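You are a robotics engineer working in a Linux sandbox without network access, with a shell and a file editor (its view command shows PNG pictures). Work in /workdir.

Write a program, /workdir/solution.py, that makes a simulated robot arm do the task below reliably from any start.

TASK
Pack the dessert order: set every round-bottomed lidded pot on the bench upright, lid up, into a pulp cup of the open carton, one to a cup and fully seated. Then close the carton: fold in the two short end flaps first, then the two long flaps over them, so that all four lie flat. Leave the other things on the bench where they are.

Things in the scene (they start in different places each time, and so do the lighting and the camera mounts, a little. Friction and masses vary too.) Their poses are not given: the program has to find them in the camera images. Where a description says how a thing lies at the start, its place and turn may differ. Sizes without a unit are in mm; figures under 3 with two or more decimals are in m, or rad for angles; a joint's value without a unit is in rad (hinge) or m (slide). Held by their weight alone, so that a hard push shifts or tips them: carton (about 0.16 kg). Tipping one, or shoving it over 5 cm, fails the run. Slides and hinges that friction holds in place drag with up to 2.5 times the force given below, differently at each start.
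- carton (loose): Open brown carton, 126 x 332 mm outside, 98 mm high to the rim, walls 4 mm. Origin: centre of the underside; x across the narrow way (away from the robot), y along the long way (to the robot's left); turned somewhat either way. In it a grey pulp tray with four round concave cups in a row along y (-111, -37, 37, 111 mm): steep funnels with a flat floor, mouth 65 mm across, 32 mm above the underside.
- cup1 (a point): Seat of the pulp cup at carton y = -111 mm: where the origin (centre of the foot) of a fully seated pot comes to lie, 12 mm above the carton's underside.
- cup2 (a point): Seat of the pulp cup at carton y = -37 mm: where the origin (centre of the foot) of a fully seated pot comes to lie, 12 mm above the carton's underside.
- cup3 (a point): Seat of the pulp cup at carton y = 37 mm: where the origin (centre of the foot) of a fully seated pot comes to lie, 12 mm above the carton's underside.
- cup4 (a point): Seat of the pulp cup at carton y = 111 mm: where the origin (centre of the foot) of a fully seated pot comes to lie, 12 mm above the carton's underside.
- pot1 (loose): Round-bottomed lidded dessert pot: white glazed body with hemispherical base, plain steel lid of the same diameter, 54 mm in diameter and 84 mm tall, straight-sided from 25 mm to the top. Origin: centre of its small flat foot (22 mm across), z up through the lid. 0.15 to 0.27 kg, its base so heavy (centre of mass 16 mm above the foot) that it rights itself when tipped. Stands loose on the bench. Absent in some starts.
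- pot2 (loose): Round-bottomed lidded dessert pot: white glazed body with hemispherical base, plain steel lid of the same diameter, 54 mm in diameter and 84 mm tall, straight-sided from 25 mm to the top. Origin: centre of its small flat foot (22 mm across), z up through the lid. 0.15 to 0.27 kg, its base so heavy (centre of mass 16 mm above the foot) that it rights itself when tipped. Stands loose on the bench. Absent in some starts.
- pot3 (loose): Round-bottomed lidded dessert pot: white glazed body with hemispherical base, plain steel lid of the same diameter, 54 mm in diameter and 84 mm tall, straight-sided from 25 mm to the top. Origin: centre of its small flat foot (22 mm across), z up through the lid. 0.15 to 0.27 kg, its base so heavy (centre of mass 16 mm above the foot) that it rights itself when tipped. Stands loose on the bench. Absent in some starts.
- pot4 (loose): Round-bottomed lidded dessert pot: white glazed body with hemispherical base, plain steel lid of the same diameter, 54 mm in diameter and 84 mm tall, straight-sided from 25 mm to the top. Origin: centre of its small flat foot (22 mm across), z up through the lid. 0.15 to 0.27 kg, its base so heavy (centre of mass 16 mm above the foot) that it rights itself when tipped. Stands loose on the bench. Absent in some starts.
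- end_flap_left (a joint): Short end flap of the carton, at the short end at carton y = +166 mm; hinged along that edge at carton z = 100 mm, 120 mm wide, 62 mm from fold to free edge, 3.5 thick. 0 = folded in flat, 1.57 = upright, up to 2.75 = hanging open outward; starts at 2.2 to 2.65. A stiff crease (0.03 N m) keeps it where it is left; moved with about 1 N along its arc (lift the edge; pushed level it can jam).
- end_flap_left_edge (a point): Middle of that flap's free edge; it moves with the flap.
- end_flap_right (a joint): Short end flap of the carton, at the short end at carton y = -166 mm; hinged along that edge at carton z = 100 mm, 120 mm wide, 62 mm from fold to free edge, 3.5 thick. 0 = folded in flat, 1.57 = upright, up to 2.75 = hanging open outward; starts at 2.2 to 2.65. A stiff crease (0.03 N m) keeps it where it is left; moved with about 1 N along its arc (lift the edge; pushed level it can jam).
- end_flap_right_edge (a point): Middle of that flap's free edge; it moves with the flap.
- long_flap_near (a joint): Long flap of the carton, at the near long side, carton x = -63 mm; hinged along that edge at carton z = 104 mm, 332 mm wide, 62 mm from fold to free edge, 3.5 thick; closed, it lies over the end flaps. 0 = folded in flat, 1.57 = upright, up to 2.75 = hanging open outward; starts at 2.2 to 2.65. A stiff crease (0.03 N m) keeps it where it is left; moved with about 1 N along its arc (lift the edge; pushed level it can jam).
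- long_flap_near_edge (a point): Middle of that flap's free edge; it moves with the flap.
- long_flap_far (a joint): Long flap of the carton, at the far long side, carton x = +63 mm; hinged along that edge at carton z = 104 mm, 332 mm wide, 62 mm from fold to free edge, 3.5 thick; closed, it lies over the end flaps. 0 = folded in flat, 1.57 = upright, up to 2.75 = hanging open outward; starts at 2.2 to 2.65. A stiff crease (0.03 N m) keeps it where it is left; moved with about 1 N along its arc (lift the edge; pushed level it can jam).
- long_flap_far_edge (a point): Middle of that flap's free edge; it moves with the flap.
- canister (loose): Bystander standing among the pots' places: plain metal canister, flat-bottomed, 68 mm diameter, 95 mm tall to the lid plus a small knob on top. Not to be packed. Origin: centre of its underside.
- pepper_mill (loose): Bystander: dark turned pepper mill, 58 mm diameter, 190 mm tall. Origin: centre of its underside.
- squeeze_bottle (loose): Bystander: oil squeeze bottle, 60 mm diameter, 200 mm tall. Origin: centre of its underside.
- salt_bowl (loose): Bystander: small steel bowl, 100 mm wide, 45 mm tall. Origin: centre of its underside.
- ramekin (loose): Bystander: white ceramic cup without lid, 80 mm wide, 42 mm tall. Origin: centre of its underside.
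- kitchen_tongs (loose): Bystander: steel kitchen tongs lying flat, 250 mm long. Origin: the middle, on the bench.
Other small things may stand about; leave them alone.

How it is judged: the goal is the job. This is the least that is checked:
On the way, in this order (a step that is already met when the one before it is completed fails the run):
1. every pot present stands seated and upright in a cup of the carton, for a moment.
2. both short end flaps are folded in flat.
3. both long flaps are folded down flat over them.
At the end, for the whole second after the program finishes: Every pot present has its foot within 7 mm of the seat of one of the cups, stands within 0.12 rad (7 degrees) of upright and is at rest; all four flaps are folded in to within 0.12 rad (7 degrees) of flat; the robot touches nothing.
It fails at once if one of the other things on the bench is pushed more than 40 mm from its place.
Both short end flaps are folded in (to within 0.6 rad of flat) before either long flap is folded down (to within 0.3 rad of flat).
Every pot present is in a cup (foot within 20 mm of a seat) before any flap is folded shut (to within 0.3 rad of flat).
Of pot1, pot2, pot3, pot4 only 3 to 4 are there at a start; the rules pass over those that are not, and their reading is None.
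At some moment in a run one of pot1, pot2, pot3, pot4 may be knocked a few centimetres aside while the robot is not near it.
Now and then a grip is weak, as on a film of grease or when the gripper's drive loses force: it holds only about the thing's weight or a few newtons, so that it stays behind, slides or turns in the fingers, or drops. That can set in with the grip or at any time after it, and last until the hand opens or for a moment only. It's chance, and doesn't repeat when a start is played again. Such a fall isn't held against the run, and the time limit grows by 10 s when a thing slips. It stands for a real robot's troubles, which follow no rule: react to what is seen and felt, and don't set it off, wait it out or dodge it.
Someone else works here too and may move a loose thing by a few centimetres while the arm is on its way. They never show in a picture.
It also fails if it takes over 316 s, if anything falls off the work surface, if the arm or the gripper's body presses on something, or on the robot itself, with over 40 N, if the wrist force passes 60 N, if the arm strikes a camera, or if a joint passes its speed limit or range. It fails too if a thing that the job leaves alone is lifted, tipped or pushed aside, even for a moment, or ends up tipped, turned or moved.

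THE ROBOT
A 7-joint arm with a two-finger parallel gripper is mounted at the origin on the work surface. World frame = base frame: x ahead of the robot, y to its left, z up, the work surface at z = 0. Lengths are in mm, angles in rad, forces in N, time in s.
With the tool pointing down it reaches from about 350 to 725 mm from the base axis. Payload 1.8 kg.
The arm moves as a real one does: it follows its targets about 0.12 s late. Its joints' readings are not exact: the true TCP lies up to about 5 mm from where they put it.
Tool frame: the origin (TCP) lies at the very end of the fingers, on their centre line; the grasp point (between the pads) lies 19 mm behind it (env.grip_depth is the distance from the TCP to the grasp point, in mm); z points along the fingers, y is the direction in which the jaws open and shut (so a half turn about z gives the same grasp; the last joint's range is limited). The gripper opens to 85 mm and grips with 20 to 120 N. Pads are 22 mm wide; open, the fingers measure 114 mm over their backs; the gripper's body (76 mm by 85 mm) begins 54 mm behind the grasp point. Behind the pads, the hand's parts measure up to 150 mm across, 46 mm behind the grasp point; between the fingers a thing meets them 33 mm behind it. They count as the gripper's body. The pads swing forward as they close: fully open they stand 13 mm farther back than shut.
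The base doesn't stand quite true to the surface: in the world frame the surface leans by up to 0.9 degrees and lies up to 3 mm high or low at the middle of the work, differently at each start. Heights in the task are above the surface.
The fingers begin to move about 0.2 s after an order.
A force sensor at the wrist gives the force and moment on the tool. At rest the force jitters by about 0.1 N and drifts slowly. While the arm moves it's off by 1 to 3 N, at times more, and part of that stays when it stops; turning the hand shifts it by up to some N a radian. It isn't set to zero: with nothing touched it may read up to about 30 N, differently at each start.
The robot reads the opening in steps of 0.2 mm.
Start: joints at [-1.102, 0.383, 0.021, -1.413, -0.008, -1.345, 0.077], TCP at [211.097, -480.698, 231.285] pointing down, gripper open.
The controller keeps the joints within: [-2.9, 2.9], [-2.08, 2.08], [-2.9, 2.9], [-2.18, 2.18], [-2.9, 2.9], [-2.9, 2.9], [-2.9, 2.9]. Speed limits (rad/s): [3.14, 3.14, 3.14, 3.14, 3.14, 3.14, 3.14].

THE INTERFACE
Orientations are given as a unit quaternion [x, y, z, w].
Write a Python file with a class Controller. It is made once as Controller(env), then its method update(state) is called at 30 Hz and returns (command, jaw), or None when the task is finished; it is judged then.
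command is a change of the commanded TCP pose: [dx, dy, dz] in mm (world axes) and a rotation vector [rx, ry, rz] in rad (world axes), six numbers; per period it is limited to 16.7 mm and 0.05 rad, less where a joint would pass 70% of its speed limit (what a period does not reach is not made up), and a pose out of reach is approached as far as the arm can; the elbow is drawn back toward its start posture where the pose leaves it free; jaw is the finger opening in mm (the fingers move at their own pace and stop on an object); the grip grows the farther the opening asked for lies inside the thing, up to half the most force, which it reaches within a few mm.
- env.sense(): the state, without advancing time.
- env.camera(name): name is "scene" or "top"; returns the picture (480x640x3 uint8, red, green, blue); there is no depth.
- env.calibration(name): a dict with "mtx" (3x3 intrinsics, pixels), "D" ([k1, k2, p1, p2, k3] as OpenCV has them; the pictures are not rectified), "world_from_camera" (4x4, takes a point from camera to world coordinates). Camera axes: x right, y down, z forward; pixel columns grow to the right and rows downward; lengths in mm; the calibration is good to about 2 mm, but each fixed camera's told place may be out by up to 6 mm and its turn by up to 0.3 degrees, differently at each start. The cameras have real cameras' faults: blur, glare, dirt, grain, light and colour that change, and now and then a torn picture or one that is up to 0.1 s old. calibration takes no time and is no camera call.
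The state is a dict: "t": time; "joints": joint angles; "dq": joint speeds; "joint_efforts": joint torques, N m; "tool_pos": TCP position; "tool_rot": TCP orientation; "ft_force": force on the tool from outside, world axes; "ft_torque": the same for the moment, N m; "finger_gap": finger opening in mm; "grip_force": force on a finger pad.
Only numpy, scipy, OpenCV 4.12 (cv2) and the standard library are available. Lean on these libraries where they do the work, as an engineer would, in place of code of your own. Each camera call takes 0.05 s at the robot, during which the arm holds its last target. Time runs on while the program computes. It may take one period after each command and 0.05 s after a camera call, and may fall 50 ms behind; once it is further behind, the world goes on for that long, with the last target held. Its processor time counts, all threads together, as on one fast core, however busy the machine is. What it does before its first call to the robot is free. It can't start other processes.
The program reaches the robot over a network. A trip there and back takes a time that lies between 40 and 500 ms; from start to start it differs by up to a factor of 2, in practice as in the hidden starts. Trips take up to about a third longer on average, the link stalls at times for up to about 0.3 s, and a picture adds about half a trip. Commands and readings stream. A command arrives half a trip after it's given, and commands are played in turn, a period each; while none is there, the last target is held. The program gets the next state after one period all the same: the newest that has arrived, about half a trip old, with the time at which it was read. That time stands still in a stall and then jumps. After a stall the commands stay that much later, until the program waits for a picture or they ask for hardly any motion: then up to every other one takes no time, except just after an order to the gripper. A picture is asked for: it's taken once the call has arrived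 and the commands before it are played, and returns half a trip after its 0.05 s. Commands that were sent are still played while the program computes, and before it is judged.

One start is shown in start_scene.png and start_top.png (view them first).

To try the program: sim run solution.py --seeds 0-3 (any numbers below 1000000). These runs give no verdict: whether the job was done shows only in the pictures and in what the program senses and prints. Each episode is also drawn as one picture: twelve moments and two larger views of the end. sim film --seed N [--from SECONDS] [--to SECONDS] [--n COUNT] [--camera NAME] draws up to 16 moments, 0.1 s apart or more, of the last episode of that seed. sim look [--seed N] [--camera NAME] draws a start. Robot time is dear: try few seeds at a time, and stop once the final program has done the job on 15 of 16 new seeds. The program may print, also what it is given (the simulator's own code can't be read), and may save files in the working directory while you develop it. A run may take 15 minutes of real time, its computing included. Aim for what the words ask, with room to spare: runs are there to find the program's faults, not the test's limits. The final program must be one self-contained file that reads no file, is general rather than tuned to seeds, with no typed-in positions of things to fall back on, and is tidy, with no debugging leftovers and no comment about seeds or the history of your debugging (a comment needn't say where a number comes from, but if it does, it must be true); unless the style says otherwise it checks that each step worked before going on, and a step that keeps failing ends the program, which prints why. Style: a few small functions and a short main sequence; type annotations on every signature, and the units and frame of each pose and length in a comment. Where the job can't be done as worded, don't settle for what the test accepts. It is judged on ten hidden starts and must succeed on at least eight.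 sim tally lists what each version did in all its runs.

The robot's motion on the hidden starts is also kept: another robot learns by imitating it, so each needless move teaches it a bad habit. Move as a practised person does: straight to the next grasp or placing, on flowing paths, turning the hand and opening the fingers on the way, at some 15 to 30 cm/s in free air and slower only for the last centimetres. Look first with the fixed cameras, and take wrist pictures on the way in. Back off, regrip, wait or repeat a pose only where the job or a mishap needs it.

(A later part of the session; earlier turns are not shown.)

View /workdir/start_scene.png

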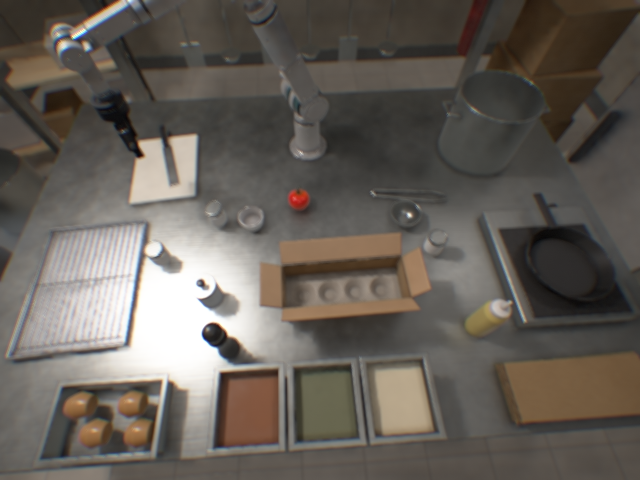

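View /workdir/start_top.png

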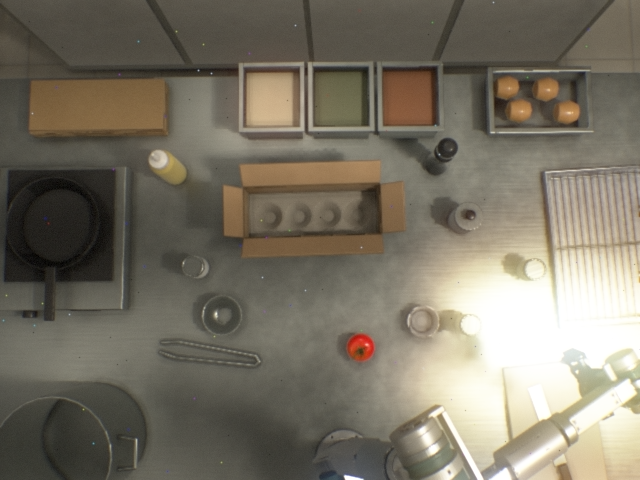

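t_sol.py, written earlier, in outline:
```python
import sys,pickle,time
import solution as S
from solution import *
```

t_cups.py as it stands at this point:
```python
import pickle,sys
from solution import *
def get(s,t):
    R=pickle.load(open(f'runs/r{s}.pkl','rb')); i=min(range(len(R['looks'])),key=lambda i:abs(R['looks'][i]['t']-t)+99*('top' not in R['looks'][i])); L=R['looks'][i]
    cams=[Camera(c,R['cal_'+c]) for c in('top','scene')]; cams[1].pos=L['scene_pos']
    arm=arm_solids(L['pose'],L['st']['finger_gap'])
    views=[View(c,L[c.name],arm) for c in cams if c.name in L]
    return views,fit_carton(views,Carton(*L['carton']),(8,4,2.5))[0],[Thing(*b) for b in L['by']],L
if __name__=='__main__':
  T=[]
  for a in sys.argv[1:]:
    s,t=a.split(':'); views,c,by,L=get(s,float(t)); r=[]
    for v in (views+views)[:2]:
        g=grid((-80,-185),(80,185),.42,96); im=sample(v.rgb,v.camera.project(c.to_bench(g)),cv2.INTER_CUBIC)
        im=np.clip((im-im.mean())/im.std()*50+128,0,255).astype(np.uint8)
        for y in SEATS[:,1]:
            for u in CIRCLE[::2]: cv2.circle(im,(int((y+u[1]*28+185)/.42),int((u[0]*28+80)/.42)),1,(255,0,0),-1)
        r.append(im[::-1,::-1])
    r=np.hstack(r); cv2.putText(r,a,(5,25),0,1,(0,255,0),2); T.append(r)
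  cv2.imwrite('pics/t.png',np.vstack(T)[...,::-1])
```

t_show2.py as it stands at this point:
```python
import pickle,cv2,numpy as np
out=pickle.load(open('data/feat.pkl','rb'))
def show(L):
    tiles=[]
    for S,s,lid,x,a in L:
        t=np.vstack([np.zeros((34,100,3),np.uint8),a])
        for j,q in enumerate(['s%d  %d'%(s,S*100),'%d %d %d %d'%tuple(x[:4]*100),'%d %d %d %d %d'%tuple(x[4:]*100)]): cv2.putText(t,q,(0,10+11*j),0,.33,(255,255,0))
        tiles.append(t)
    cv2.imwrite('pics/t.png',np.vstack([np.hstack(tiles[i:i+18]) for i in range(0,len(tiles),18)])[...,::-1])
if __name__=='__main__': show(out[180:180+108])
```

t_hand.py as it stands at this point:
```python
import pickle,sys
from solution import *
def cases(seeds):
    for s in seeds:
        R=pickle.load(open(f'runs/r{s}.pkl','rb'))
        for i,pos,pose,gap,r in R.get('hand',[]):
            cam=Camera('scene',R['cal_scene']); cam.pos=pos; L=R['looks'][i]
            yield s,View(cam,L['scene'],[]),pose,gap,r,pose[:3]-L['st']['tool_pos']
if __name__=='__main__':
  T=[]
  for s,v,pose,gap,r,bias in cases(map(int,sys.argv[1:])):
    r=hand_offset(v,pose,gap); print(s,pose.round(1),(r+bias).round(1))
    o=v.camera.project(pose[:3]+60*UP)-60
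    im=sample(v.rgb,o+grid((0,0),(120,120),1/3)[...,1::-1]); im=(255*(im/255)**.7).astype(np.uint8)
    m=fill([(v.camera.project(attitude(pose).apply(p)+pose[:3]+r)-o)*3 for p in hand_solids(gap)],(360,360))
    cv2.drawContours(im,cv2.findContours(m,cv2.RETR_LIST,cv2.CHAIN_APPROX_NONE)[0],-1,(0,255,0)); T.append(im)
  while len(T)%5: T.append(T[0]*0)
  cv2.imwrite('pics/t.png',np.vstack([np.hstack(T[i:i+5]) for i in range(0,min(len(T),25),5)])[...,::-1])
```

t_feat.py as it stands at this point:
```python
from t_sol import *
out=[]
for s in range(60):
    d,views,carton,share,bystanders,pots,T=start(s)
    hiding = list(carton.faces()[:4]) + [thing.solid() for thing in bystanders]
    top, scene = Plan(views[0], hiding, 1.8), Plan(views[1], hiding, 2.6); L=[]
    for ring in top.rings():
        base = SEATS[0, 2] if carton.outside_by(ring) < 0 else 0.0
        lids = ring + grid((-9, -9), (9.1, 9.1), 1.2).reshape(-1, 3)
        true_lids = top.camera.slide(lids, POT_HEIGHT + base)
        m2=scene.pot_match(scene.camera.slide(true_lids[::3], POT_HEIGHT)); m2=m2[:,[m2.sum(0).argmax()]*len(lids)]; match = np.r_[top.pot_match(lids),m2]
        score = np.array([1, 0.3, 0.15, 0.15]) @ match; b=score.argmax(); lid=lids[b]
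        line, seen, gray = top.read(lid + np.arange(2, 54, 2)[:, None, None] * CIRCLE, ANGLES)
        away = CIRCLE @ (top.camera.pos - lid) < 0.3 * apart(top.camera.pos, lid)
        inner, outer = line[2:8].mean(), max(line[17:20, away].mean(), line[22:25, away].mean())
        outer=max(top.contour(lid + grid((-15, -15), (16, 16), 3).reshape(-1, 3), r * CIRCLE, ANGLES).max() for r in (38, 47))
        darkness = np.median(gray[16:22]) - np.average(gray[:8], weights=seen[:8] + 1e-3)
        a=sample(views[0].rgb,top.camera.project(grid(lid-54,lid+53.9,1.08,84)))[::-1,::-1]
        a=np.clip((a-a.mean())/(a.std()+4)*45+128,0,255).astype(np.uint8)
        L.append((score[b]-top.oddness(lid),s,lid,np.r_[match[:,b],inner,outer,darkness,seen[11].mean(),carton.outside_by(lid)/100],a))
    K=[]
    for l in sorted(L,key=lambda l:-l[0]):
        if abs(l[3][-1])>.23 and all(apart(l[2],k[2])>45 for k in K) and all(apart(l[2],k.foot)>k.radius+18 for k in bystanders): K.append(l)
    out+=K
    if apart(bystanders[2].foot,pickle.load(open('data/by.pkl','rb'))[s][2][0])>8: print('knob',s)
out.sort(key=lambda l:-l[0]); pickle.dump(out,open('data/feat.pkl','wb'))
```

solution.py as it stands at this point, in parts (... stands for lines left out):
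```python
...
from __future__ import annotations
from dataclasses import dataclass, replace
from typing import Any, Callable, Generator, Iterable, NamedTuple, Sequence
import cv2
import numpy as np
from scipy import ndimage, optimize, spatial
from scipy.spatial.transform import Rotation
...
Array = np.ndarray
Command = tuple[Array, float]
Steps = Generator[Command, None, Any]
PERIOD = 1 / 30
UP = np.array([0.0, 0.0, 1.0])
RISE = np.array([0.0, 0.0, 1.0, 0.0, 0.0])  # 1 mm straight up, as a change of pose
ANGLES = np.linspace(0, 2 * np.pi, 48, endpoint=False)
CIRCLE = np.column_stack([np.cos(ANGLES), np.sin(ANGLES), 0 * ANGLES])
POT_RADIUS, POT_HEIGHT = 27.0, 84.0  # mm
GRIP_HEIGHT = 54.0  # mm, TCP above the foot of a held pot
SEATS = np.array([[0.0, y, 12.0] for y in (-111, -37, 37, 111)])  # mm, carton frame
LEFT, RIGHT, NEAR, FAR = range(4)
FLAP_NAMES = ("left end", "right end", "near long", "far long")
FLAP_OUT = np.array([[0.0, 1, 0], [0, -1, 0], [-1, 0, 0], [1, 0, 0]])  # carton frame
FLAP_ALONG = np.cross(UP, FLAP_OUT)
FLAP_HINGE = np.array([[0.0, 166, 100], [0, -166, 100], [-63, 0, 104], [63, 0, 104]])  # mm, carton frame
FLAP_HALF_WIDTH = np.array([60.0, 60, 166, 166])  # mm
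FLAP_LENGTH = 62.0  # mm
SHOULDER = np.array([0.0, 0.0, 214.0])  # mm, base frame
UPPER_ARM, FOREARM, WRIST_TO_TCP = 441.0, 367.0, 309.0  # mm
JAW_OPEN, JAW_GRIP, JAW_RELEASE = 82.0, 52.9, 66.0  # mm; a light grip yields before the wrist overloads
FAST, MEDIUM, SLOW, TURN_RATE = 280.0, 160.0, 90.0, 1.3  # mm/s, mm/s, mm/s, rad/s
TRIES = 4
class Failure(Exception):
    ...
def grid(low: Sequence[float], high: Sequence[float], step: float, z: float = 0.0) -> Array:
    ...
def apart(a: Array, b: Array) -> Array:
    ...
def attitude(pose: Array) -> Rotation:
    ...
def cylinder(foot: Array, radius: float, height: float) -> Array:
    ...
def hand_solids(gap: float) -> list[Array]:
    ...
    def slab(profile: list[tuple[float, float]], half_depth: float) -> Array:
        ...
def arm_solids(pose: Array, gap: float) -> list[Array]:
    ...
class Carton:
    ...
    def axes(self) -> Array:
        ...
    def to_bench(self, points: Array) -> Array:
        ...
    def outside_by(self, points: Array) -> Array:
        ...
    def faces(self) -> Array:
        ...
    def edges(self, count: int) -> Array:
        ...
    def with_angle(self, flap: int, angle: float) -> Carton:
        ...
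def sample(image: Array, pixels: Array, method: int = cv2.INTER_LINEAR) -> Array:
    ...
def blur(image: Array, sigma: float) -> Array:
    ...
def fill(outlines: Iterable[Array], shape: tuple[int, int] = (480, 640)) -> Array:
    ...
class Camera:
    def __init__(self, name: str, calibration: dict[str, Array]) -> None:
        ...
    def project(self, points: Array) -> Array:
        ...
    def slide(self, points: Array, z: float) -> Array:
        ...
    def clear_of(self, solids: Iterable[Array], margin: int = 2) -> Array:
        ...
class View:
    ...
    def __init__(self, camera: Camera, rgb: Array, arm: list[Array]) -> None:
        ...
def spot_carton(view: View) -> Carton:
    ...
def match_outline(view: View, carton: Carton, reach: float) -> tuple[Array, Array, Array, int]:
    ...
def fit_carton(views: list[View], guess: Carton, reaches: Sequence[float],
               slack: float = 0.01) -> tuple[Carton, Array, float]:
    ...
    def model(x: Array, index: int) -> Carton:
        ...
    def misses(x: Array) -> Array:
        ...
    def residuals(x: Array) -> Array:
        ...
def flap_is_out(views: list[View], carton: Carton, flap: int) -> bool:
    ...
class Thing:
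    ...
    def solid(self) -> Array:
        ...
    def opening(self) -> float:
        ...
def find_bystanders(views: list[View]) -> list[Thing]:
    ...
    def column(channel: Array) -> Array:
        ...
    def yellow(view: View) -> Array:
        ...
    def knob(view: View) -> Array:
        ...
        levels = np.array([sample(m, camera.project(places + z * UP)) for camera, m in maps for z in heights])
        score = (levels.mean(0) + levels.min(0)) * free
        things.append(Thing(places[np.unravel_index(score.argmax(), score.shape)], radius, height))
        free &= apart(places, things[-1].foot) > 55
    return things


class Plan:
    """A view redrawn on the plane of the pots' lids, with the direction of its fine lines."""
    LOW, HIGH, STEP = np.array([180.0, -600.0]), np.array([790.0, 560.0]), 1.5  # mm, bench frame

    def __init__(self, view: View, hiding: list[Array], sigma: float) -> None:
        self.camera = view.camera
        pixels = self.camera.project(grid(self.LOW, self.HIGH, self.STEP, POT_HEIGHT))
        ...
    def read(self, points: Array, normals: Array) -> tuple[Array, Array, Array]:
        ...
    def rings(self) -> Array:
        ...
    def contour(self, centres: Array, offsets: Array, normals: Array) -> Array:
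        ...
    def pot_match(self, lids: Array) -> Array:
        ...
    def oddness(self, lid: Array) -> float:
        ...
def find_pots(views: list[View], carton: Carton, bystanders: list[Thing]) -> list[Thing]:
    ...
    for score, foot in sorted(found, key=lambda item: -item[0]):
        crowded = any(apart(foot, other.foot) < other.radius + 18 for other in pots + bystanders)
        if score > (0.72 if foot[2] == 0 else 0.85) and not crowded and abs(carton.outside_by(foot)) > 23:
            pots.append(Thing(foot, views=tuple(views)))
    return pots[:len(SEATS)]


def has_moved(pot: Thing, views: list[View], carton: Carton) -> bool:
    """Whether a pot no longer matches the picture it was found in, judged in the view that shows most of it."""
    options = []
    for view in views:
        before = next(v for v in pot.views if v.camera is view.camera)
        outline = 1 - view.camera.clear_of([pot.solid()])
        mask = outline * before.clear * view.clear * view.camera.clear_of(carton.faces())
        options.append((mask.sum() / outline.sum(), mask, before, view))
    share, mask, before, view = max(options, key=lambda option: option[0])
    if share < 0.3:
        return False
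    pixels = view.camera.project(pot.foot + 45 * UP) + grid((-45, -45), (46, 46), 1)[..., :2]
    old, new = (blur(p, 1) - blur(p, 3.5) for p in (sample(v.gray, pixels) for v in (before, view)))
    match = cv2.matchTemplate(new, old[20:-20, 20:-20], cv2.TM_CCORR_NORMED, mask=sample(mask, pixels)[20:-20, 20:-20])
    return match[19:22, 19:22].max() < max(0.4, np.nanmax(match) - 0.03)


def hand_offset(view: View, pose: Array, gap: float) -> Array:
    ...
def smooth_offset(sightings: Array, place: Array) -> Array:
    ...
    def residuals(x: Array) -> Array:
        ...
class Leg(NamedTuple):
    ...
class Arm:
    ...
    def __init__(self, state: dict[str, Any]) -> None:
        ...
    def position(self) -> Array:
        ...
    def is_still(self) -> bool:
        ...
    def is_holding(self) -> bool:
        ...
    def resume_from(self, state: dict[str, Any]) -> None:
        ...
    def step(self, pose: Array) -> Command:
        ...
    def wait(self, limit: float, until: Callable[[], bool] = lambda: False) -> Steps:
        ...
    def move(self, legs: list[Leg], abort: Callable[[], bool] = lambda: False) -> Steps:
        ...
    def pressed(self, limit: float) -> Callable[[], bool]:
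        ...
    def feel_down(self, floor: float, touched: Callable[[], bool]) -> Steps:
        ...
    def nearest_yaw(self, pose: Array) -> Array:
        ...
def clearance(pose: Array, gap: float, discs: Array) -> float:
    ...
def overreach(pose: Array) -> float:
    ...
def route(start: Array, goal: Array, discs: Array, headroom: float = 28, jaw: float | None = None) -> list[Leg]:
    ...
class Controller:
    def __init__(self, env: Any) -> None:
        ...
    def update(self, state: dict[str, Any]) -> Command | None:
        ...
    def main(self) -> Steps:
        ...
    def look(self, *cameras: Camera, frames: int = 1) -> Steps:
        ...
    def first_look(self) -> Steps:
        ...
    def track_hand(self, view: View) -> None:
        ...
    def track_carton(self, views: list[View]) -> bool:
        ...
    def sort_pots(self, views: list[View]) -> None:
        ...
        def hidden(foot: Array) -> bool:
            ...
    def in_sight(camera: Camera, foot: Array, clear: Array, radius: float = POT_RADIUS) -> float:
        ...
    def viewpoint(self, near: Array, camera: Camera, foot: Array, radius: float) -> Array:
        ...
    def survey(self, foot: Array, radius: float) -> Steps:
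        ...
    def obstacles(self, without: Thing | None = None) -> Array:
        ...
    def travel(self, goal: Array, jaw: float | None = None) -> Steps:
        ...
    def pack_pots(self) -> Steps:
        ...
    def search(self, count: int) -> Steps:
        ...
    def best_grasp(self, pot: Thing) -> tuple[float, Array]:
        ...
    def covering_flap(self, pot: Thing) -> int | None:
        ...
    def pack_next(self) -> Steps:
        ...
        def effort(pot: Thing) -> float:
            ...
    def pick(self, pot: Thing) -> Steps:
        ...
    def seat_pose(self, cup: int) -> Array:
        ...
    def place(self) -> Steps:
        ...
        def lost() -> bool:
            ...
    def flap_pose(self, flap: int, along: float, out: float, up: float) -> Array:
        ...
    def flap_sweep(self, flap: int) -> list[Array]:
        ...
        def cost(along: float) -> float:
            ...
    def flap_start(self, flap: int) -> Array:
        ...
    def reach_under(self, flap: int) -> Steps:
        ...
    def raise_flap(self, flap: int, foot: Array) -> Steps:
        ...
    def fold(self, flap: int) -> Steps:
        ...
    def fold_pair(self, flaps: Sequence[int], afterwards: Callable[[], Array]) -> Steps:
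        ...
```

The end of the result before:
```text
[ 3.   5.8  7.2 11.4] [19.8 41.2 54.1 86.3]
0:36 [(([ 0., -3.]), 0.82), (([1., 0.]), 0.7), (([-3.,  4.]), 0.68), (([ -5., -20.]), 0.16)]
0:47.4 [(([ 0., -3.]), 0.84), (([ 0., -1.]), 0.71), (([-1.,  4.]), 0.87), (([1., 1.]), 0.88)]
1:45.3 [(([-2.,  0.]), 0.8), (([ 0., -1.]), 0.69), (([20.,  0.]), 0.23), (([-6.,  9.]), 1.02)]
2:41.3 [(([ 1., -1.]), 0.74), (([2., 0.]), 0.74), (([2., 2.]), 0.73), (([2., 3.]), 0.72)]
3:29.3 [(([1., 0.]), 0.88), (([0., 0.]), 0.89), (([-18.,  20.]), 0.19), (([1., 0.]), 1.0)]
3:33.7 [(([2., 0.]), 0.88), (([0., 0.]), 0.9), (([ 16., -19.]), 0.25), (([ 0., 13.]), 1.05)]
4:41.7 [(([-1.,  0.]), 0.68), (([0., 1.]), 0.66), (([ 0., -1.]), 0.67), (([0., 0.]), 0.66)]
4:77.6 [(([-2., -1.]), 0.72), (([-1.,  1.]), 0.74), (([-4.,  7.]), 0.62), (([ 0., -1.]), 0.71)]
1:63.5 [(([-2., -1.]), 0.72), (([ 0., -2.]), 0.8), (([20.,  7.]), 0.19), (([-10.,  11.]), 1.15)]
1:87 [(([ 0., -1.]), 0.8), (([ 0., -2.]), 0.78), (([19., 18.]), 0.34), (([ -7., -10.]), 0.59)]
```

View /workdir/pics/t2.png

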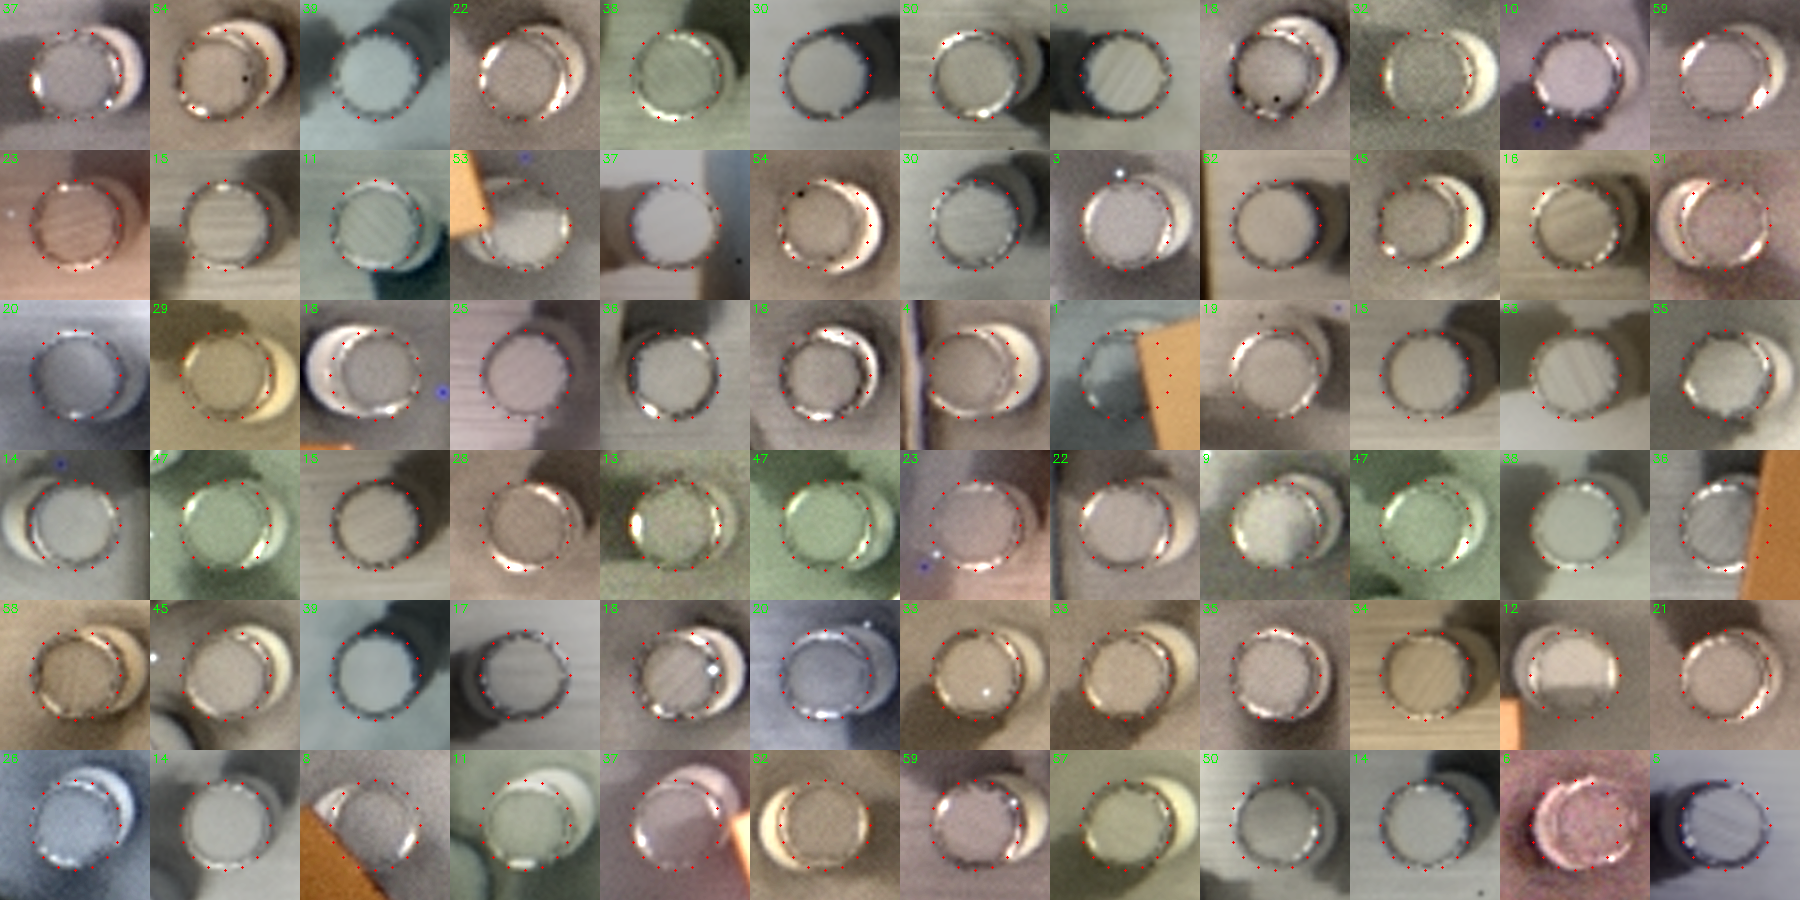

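```bash
cd /workdir; python3 - <<'E'
s=open('solution.py').read()
def rep(a,b):
    global s
    assert s.count(a)>=1,a
    s=s.replace(a,b)
def between(a,b,new):
    global s
    i=s.index(a); j=s.index(b,i); s=s[:i]+new+s[j:]
between("class Plan:","def has_moved",'''class LidFinder:
    """The top view redrawn on the plane of the pots' lids, with the direction of its fine lines."""
    LOW, HIGH, STEP = np.array([180.0, -620.0]), np.array([800.0, 580.0]), 1.5  # mm, bench frame

    def __init__(self, view: View, hiding: list[Array]) -> None:
        self.view, camera = view, view.camera
        red = ndimage.maximum_filter(view.balanced[..., 0] > 1.6 * view.balanced[..., 1], 9)
        self.seen = view.clear * camera.clear_of(hiding, 1) * ~red
        pixels = camera.project(grid(self.LOW, self.HIGH, self.STEP, POT_HEIGHT))
        gray, seen = blur(sample(view.gray, pixels, cv2.INTER_CUBIC), 1.2), sample(self.seen, pixels)
        xx, yy, xy = (cv2.Sobel(gray, -1, *order) for order in ((0, 2), (2, 0), (1, 1)))
        energy = xx * xx + yy * yy + 2 * xy * xy
        gain = seen * (xx + yy) / (blur(energy, 1.7) + 4 * np.median(energy[::4, ::4]))
        self.layers = cv2.merge([(xx - yy) * gain, 2 * xy * gain, seen, gray])

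    def rings(self) -> Array:
        """Centres (mm, bench frame) of everything that looks a little like a lid's rim."""
        x, y = np.mgrid[-20:21, -20:21] * self.STEP
        ring, normal = np.exp(-0.5 * ((np.hypot(x, y) - 24.5) / 1.5) ** 2), np.arctan2(y, x)
        cos, sin, seen = (cv2.filter2D(self.layers[..., i], -1, ring * f / ring.sum())
                          for i, f in enumerate((np.cos(2 * normal), np.sin(2 * normal), 1)))
        score = (cos + sin) / np.sqrt(np.maximum(seen, 0.4)) * (seen > 0.4)
        peaks = np.argwhere((score == cv2.dilate(score, np.ones((21, 21), np.uint8))) & (score > 0.25))
        return np.column_stack([self.LOW + peaks * self.STEP, np.full(len(peaks), POT_HEIGHT)])

    def centre(self, near: Array) -> tuple[Array, float]:
        """The point near a ring (mm, bench frame) with the busiest rim round the plainest middle, and that contrast."""
        camera, reach, size = self.view.camera, 14, 36
        pixels = camera.project(grid(near - reach - size, near + reach + size + 0.5, 1, POT_HEIGHT))
        slope = np.hypot(*np.gradient(blur(sample(self.view.gray, pixels, cv2.INTER_CUBIC), 1)))
        busy, seen = np.log(slope + max(np.median(slope), 0.002)), sample(self.seen, pixels)
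        around = grid((-size, -size), (size + 0.5, size + 0.5), 1)
        radius = apart(around, np.zeros(3))
        off_body = apart(around, camera.slide(near - 59 * UP, POT_HEIGHT) - near) > 31

        def mean(band: Array) -> Array:
            total, weight = (cv2.matchTemplate(m, band.astype(np.float32), cv2.TM_CCORR) for m in (busy * seen, seen))
            return (total + 20 * np.median(busy)) / (weight + 20)

        contrast = (mean(abs(radius - 24.5) < 3) - 0.75 * mean(abs(radius - 15.7) < 2.8)
                    - 0.25 * mean((abs(radius - 33) < 2) & off_body))
        _, best, _, (j, i) = cv2.minMaxLoc(contrast)
        return near + [i - reach, j - reach, 0], best

    def circles(self, centres: Array, radius: Array | float) -> Sequence[Array]:
        """The layers along a circle round each centre (mm, bench frame)."""
        return cv2.split(sample(self.layers, (((centres + radius * CIRCLE)[..., :2] - self.LOW) / self.STEP)[..., ::-1]))

    def roundness(self, centre: Array, radius: float, reach: float) -> float:
        """How fully (0 to 1) lines follow a circle of this radius (mm) within reach mm of centre (bench frame)."""
        centres = centre + grid((-reach,) * 2, (reach + 1,) * 2, reach / 4).reshape(-1, 1, 3)
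        cos, sin, seen, _ = self.circles(centres, radius)
        line = ndimage.uniform_filter1d(cos * np.cos(2 * ANGLES) + sin * np.sin(2 * ANGLES), 3, axis=1)
        return (np.minimum(2 * line, 1).mean(1) / np.maximum(seen.mean(1), 0.5) ** 0.75).max()

    def score(self, lid: Array, contrast: float) -> float:
        """How much a ring is like a lid, rather than a cup or bowl (with a wider rim) or a shadow (dark within)."""
        wider = max(self.roundness(lid, radius, 16) for radius in (38, 47))
        _, _, seen, gray = self.circles(lid, np.arange(2, 46, 2)[:, None, None])
        darkness = np.median(gray[16:]) - np.average(gray[:8], weights=seen[:8] + 1e-3)
        self.f = [contrast, self.roundness(lid, 25, 3), wider, darkness, seen[11].mean()]
        return (self.roundness(lid, 25, 3) + min(contrast, 0.7)
                - 5 * max(wider - 0.66, 0) - 3 * max(darkness - 0.13, 0))


def find_pots(views: list[View], carton: Carton, bystanders: list[Thing]) -> list[Thing]:
    """The pots in sight on the bench and in the carton, best match first. The first view is the top camera's."""
    finder = LidFinder(views[0], list(carton.faces()[:4]) + [thing.solid() for thing in bystanders])
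    rings = [finder.centre(ring) for ring in finder.rings()]
    pots: list[Thing] = []
    for score, lid in sorted(((finder.score(*ring), ring[0]) for ring in rings), key=lambda item: -item[0]):
        base = SEATS[0, 2] if carton.outside_by(lid) < 0 else 0.0
        foot = np.r_[views[0].camera.slide(lid, POT_HEIGHT + base)[:2], base]
        crowded = any(apart(foot, other.foot) < other.radius + 18 for other in pots + bystanders)
        if score > 1.0 and not crowded and abs(carton.outside_by(foot)) > 23:
            pots.append(Thing(foot, views=tuple(views)))
    return pots[:len(SEATS)]


''')
open('solution.py','w').write(s)
E
cat > t_feat.py <<'E'
from t_sol import *
from t_cups import get
import glob,re
def rate(views,carton,bystanders,s):
    F=LidFinder(views[0],list(carton.faces()[:4]) + [thing.solid() for thing in bystanders]); L=[]
    for ring in F.rings():
        lid,q=F.centre(ring); sc=F.score(lid,q)
        _,_,seen,gray=F.circles(lid,np.arange(2,46,2)[:,None,None])
        f=[q,F.roundness(lid,25,3),max(F.roundness(lid,r,16) for r in(38,47)),np.median(gray[16:])-np.average(gray[:8],weights=seen[:8]+1e-3),seen[11].mean()]
        a=sample(views[0].rgb,views[0].camera.project(grid(lid-54,lid+53.9,1.08,84)))[::-1,::-1]
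        a=np.clip((a-a.mean())/(a.std()+4)*45+128,0,255).astype(np.uint8)
        L.append((sc,s,lid,np.r_[f,carton.outside_by(lid)/100],a))
    K=[]
    for l in sorted(L,key=lambda l:-l[0]):
        if abs(l[3][-1])>.23 and all(apart(l[2],k[2])>45 for k in K) and all(apart(l[2],k.foot)>k.radius+18 for k in bystanders): K.append(l)
    return K
out=[]
if 'runs' not in sys.argv:
  for s in range(60):
    d,views,carton,share,bystanders,pots,T=start(s); out+=rate(views,carton,bystanders,s)
  print(T)
else:
  for s in sys.argv[2:]:
    for l in pickle.load(open(f'runs/r{s}.pkl','rb'))['looks'][2:]:
        if 'top' in l and 'scene' in l and l['carton'][2].min()>1:
            views,c,by,L=get(s,l['t']); out+=rate(views,c,by,int(s))
out.sort(key=lambda l:-l[0]); pickle.dump(out,open('data/feat.pkl','wb'))
from t_show2 import show
k=sum(l[0]>1 for l in out); print(k); show(out[max(k-54,0):][:108])
E
OMP_NUM_THREADS=1 python3 t_feat.py; cp pics/t.png pics/t2.png; python3 t_feat.py runs 0 1 2 3 4
```

View /workdir/pics/t2.png

View /workdir/pics/t.png

```text
[0. 0. 0. 0. 0.]
312
477
Traceback (most recent call last):
  File "/workdir/t_feat.py", line 29, in <module>
    k=sum(l[0]>1 for l in out); print(k); show(out[max(k-54,0):][:108])
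                                          ~~~~^^^^^^^^^^^^^^^^^^^^^^^^^
  File "/workdir/t_show2.py", line 7, in show
    for j,q in enumerate(['s%d  %d'%(s,S*100),'%d %d %d %d'%tuple(x[:4]*100),'%d %d %d %d %d'%tuple(x[4:]*100)]): cv2.putText(t,q,(0,10+11*j),0,.33,(255,255,0))
                                                                             ~~~~~~~~~~~~~~~~^~~~~~~~~~~~~~~~~
TypeError: not enough arguments for format string
Traceback (most recent call last):
  File "/workdir/t_feat.py", line 29, in <module>
    k=sum(l[0]>1 for l in out); print(k); show(out[max(k-54,0):][:108])
                                          ~~~~^^^^^^^^^^^^^^^^^^^^^^^^^
  File "/workdir/t_show2.py", line 7, in show
    for j,q in enumerate(['s%d  %d'%(s,S*100),'%d %d %d %d'%tuple(x[:4]*100),'%d %d %d %d %d'%tuple(x[4:]*100)]): cv2.putText(t,q,(0,10+11*j),0,.33,(255,255,0))
                                                                             ~~~~~~~~~~~~~~~~^~~~~~~~~~~~~~~~~
TypeError: not enough arguments for format string
```

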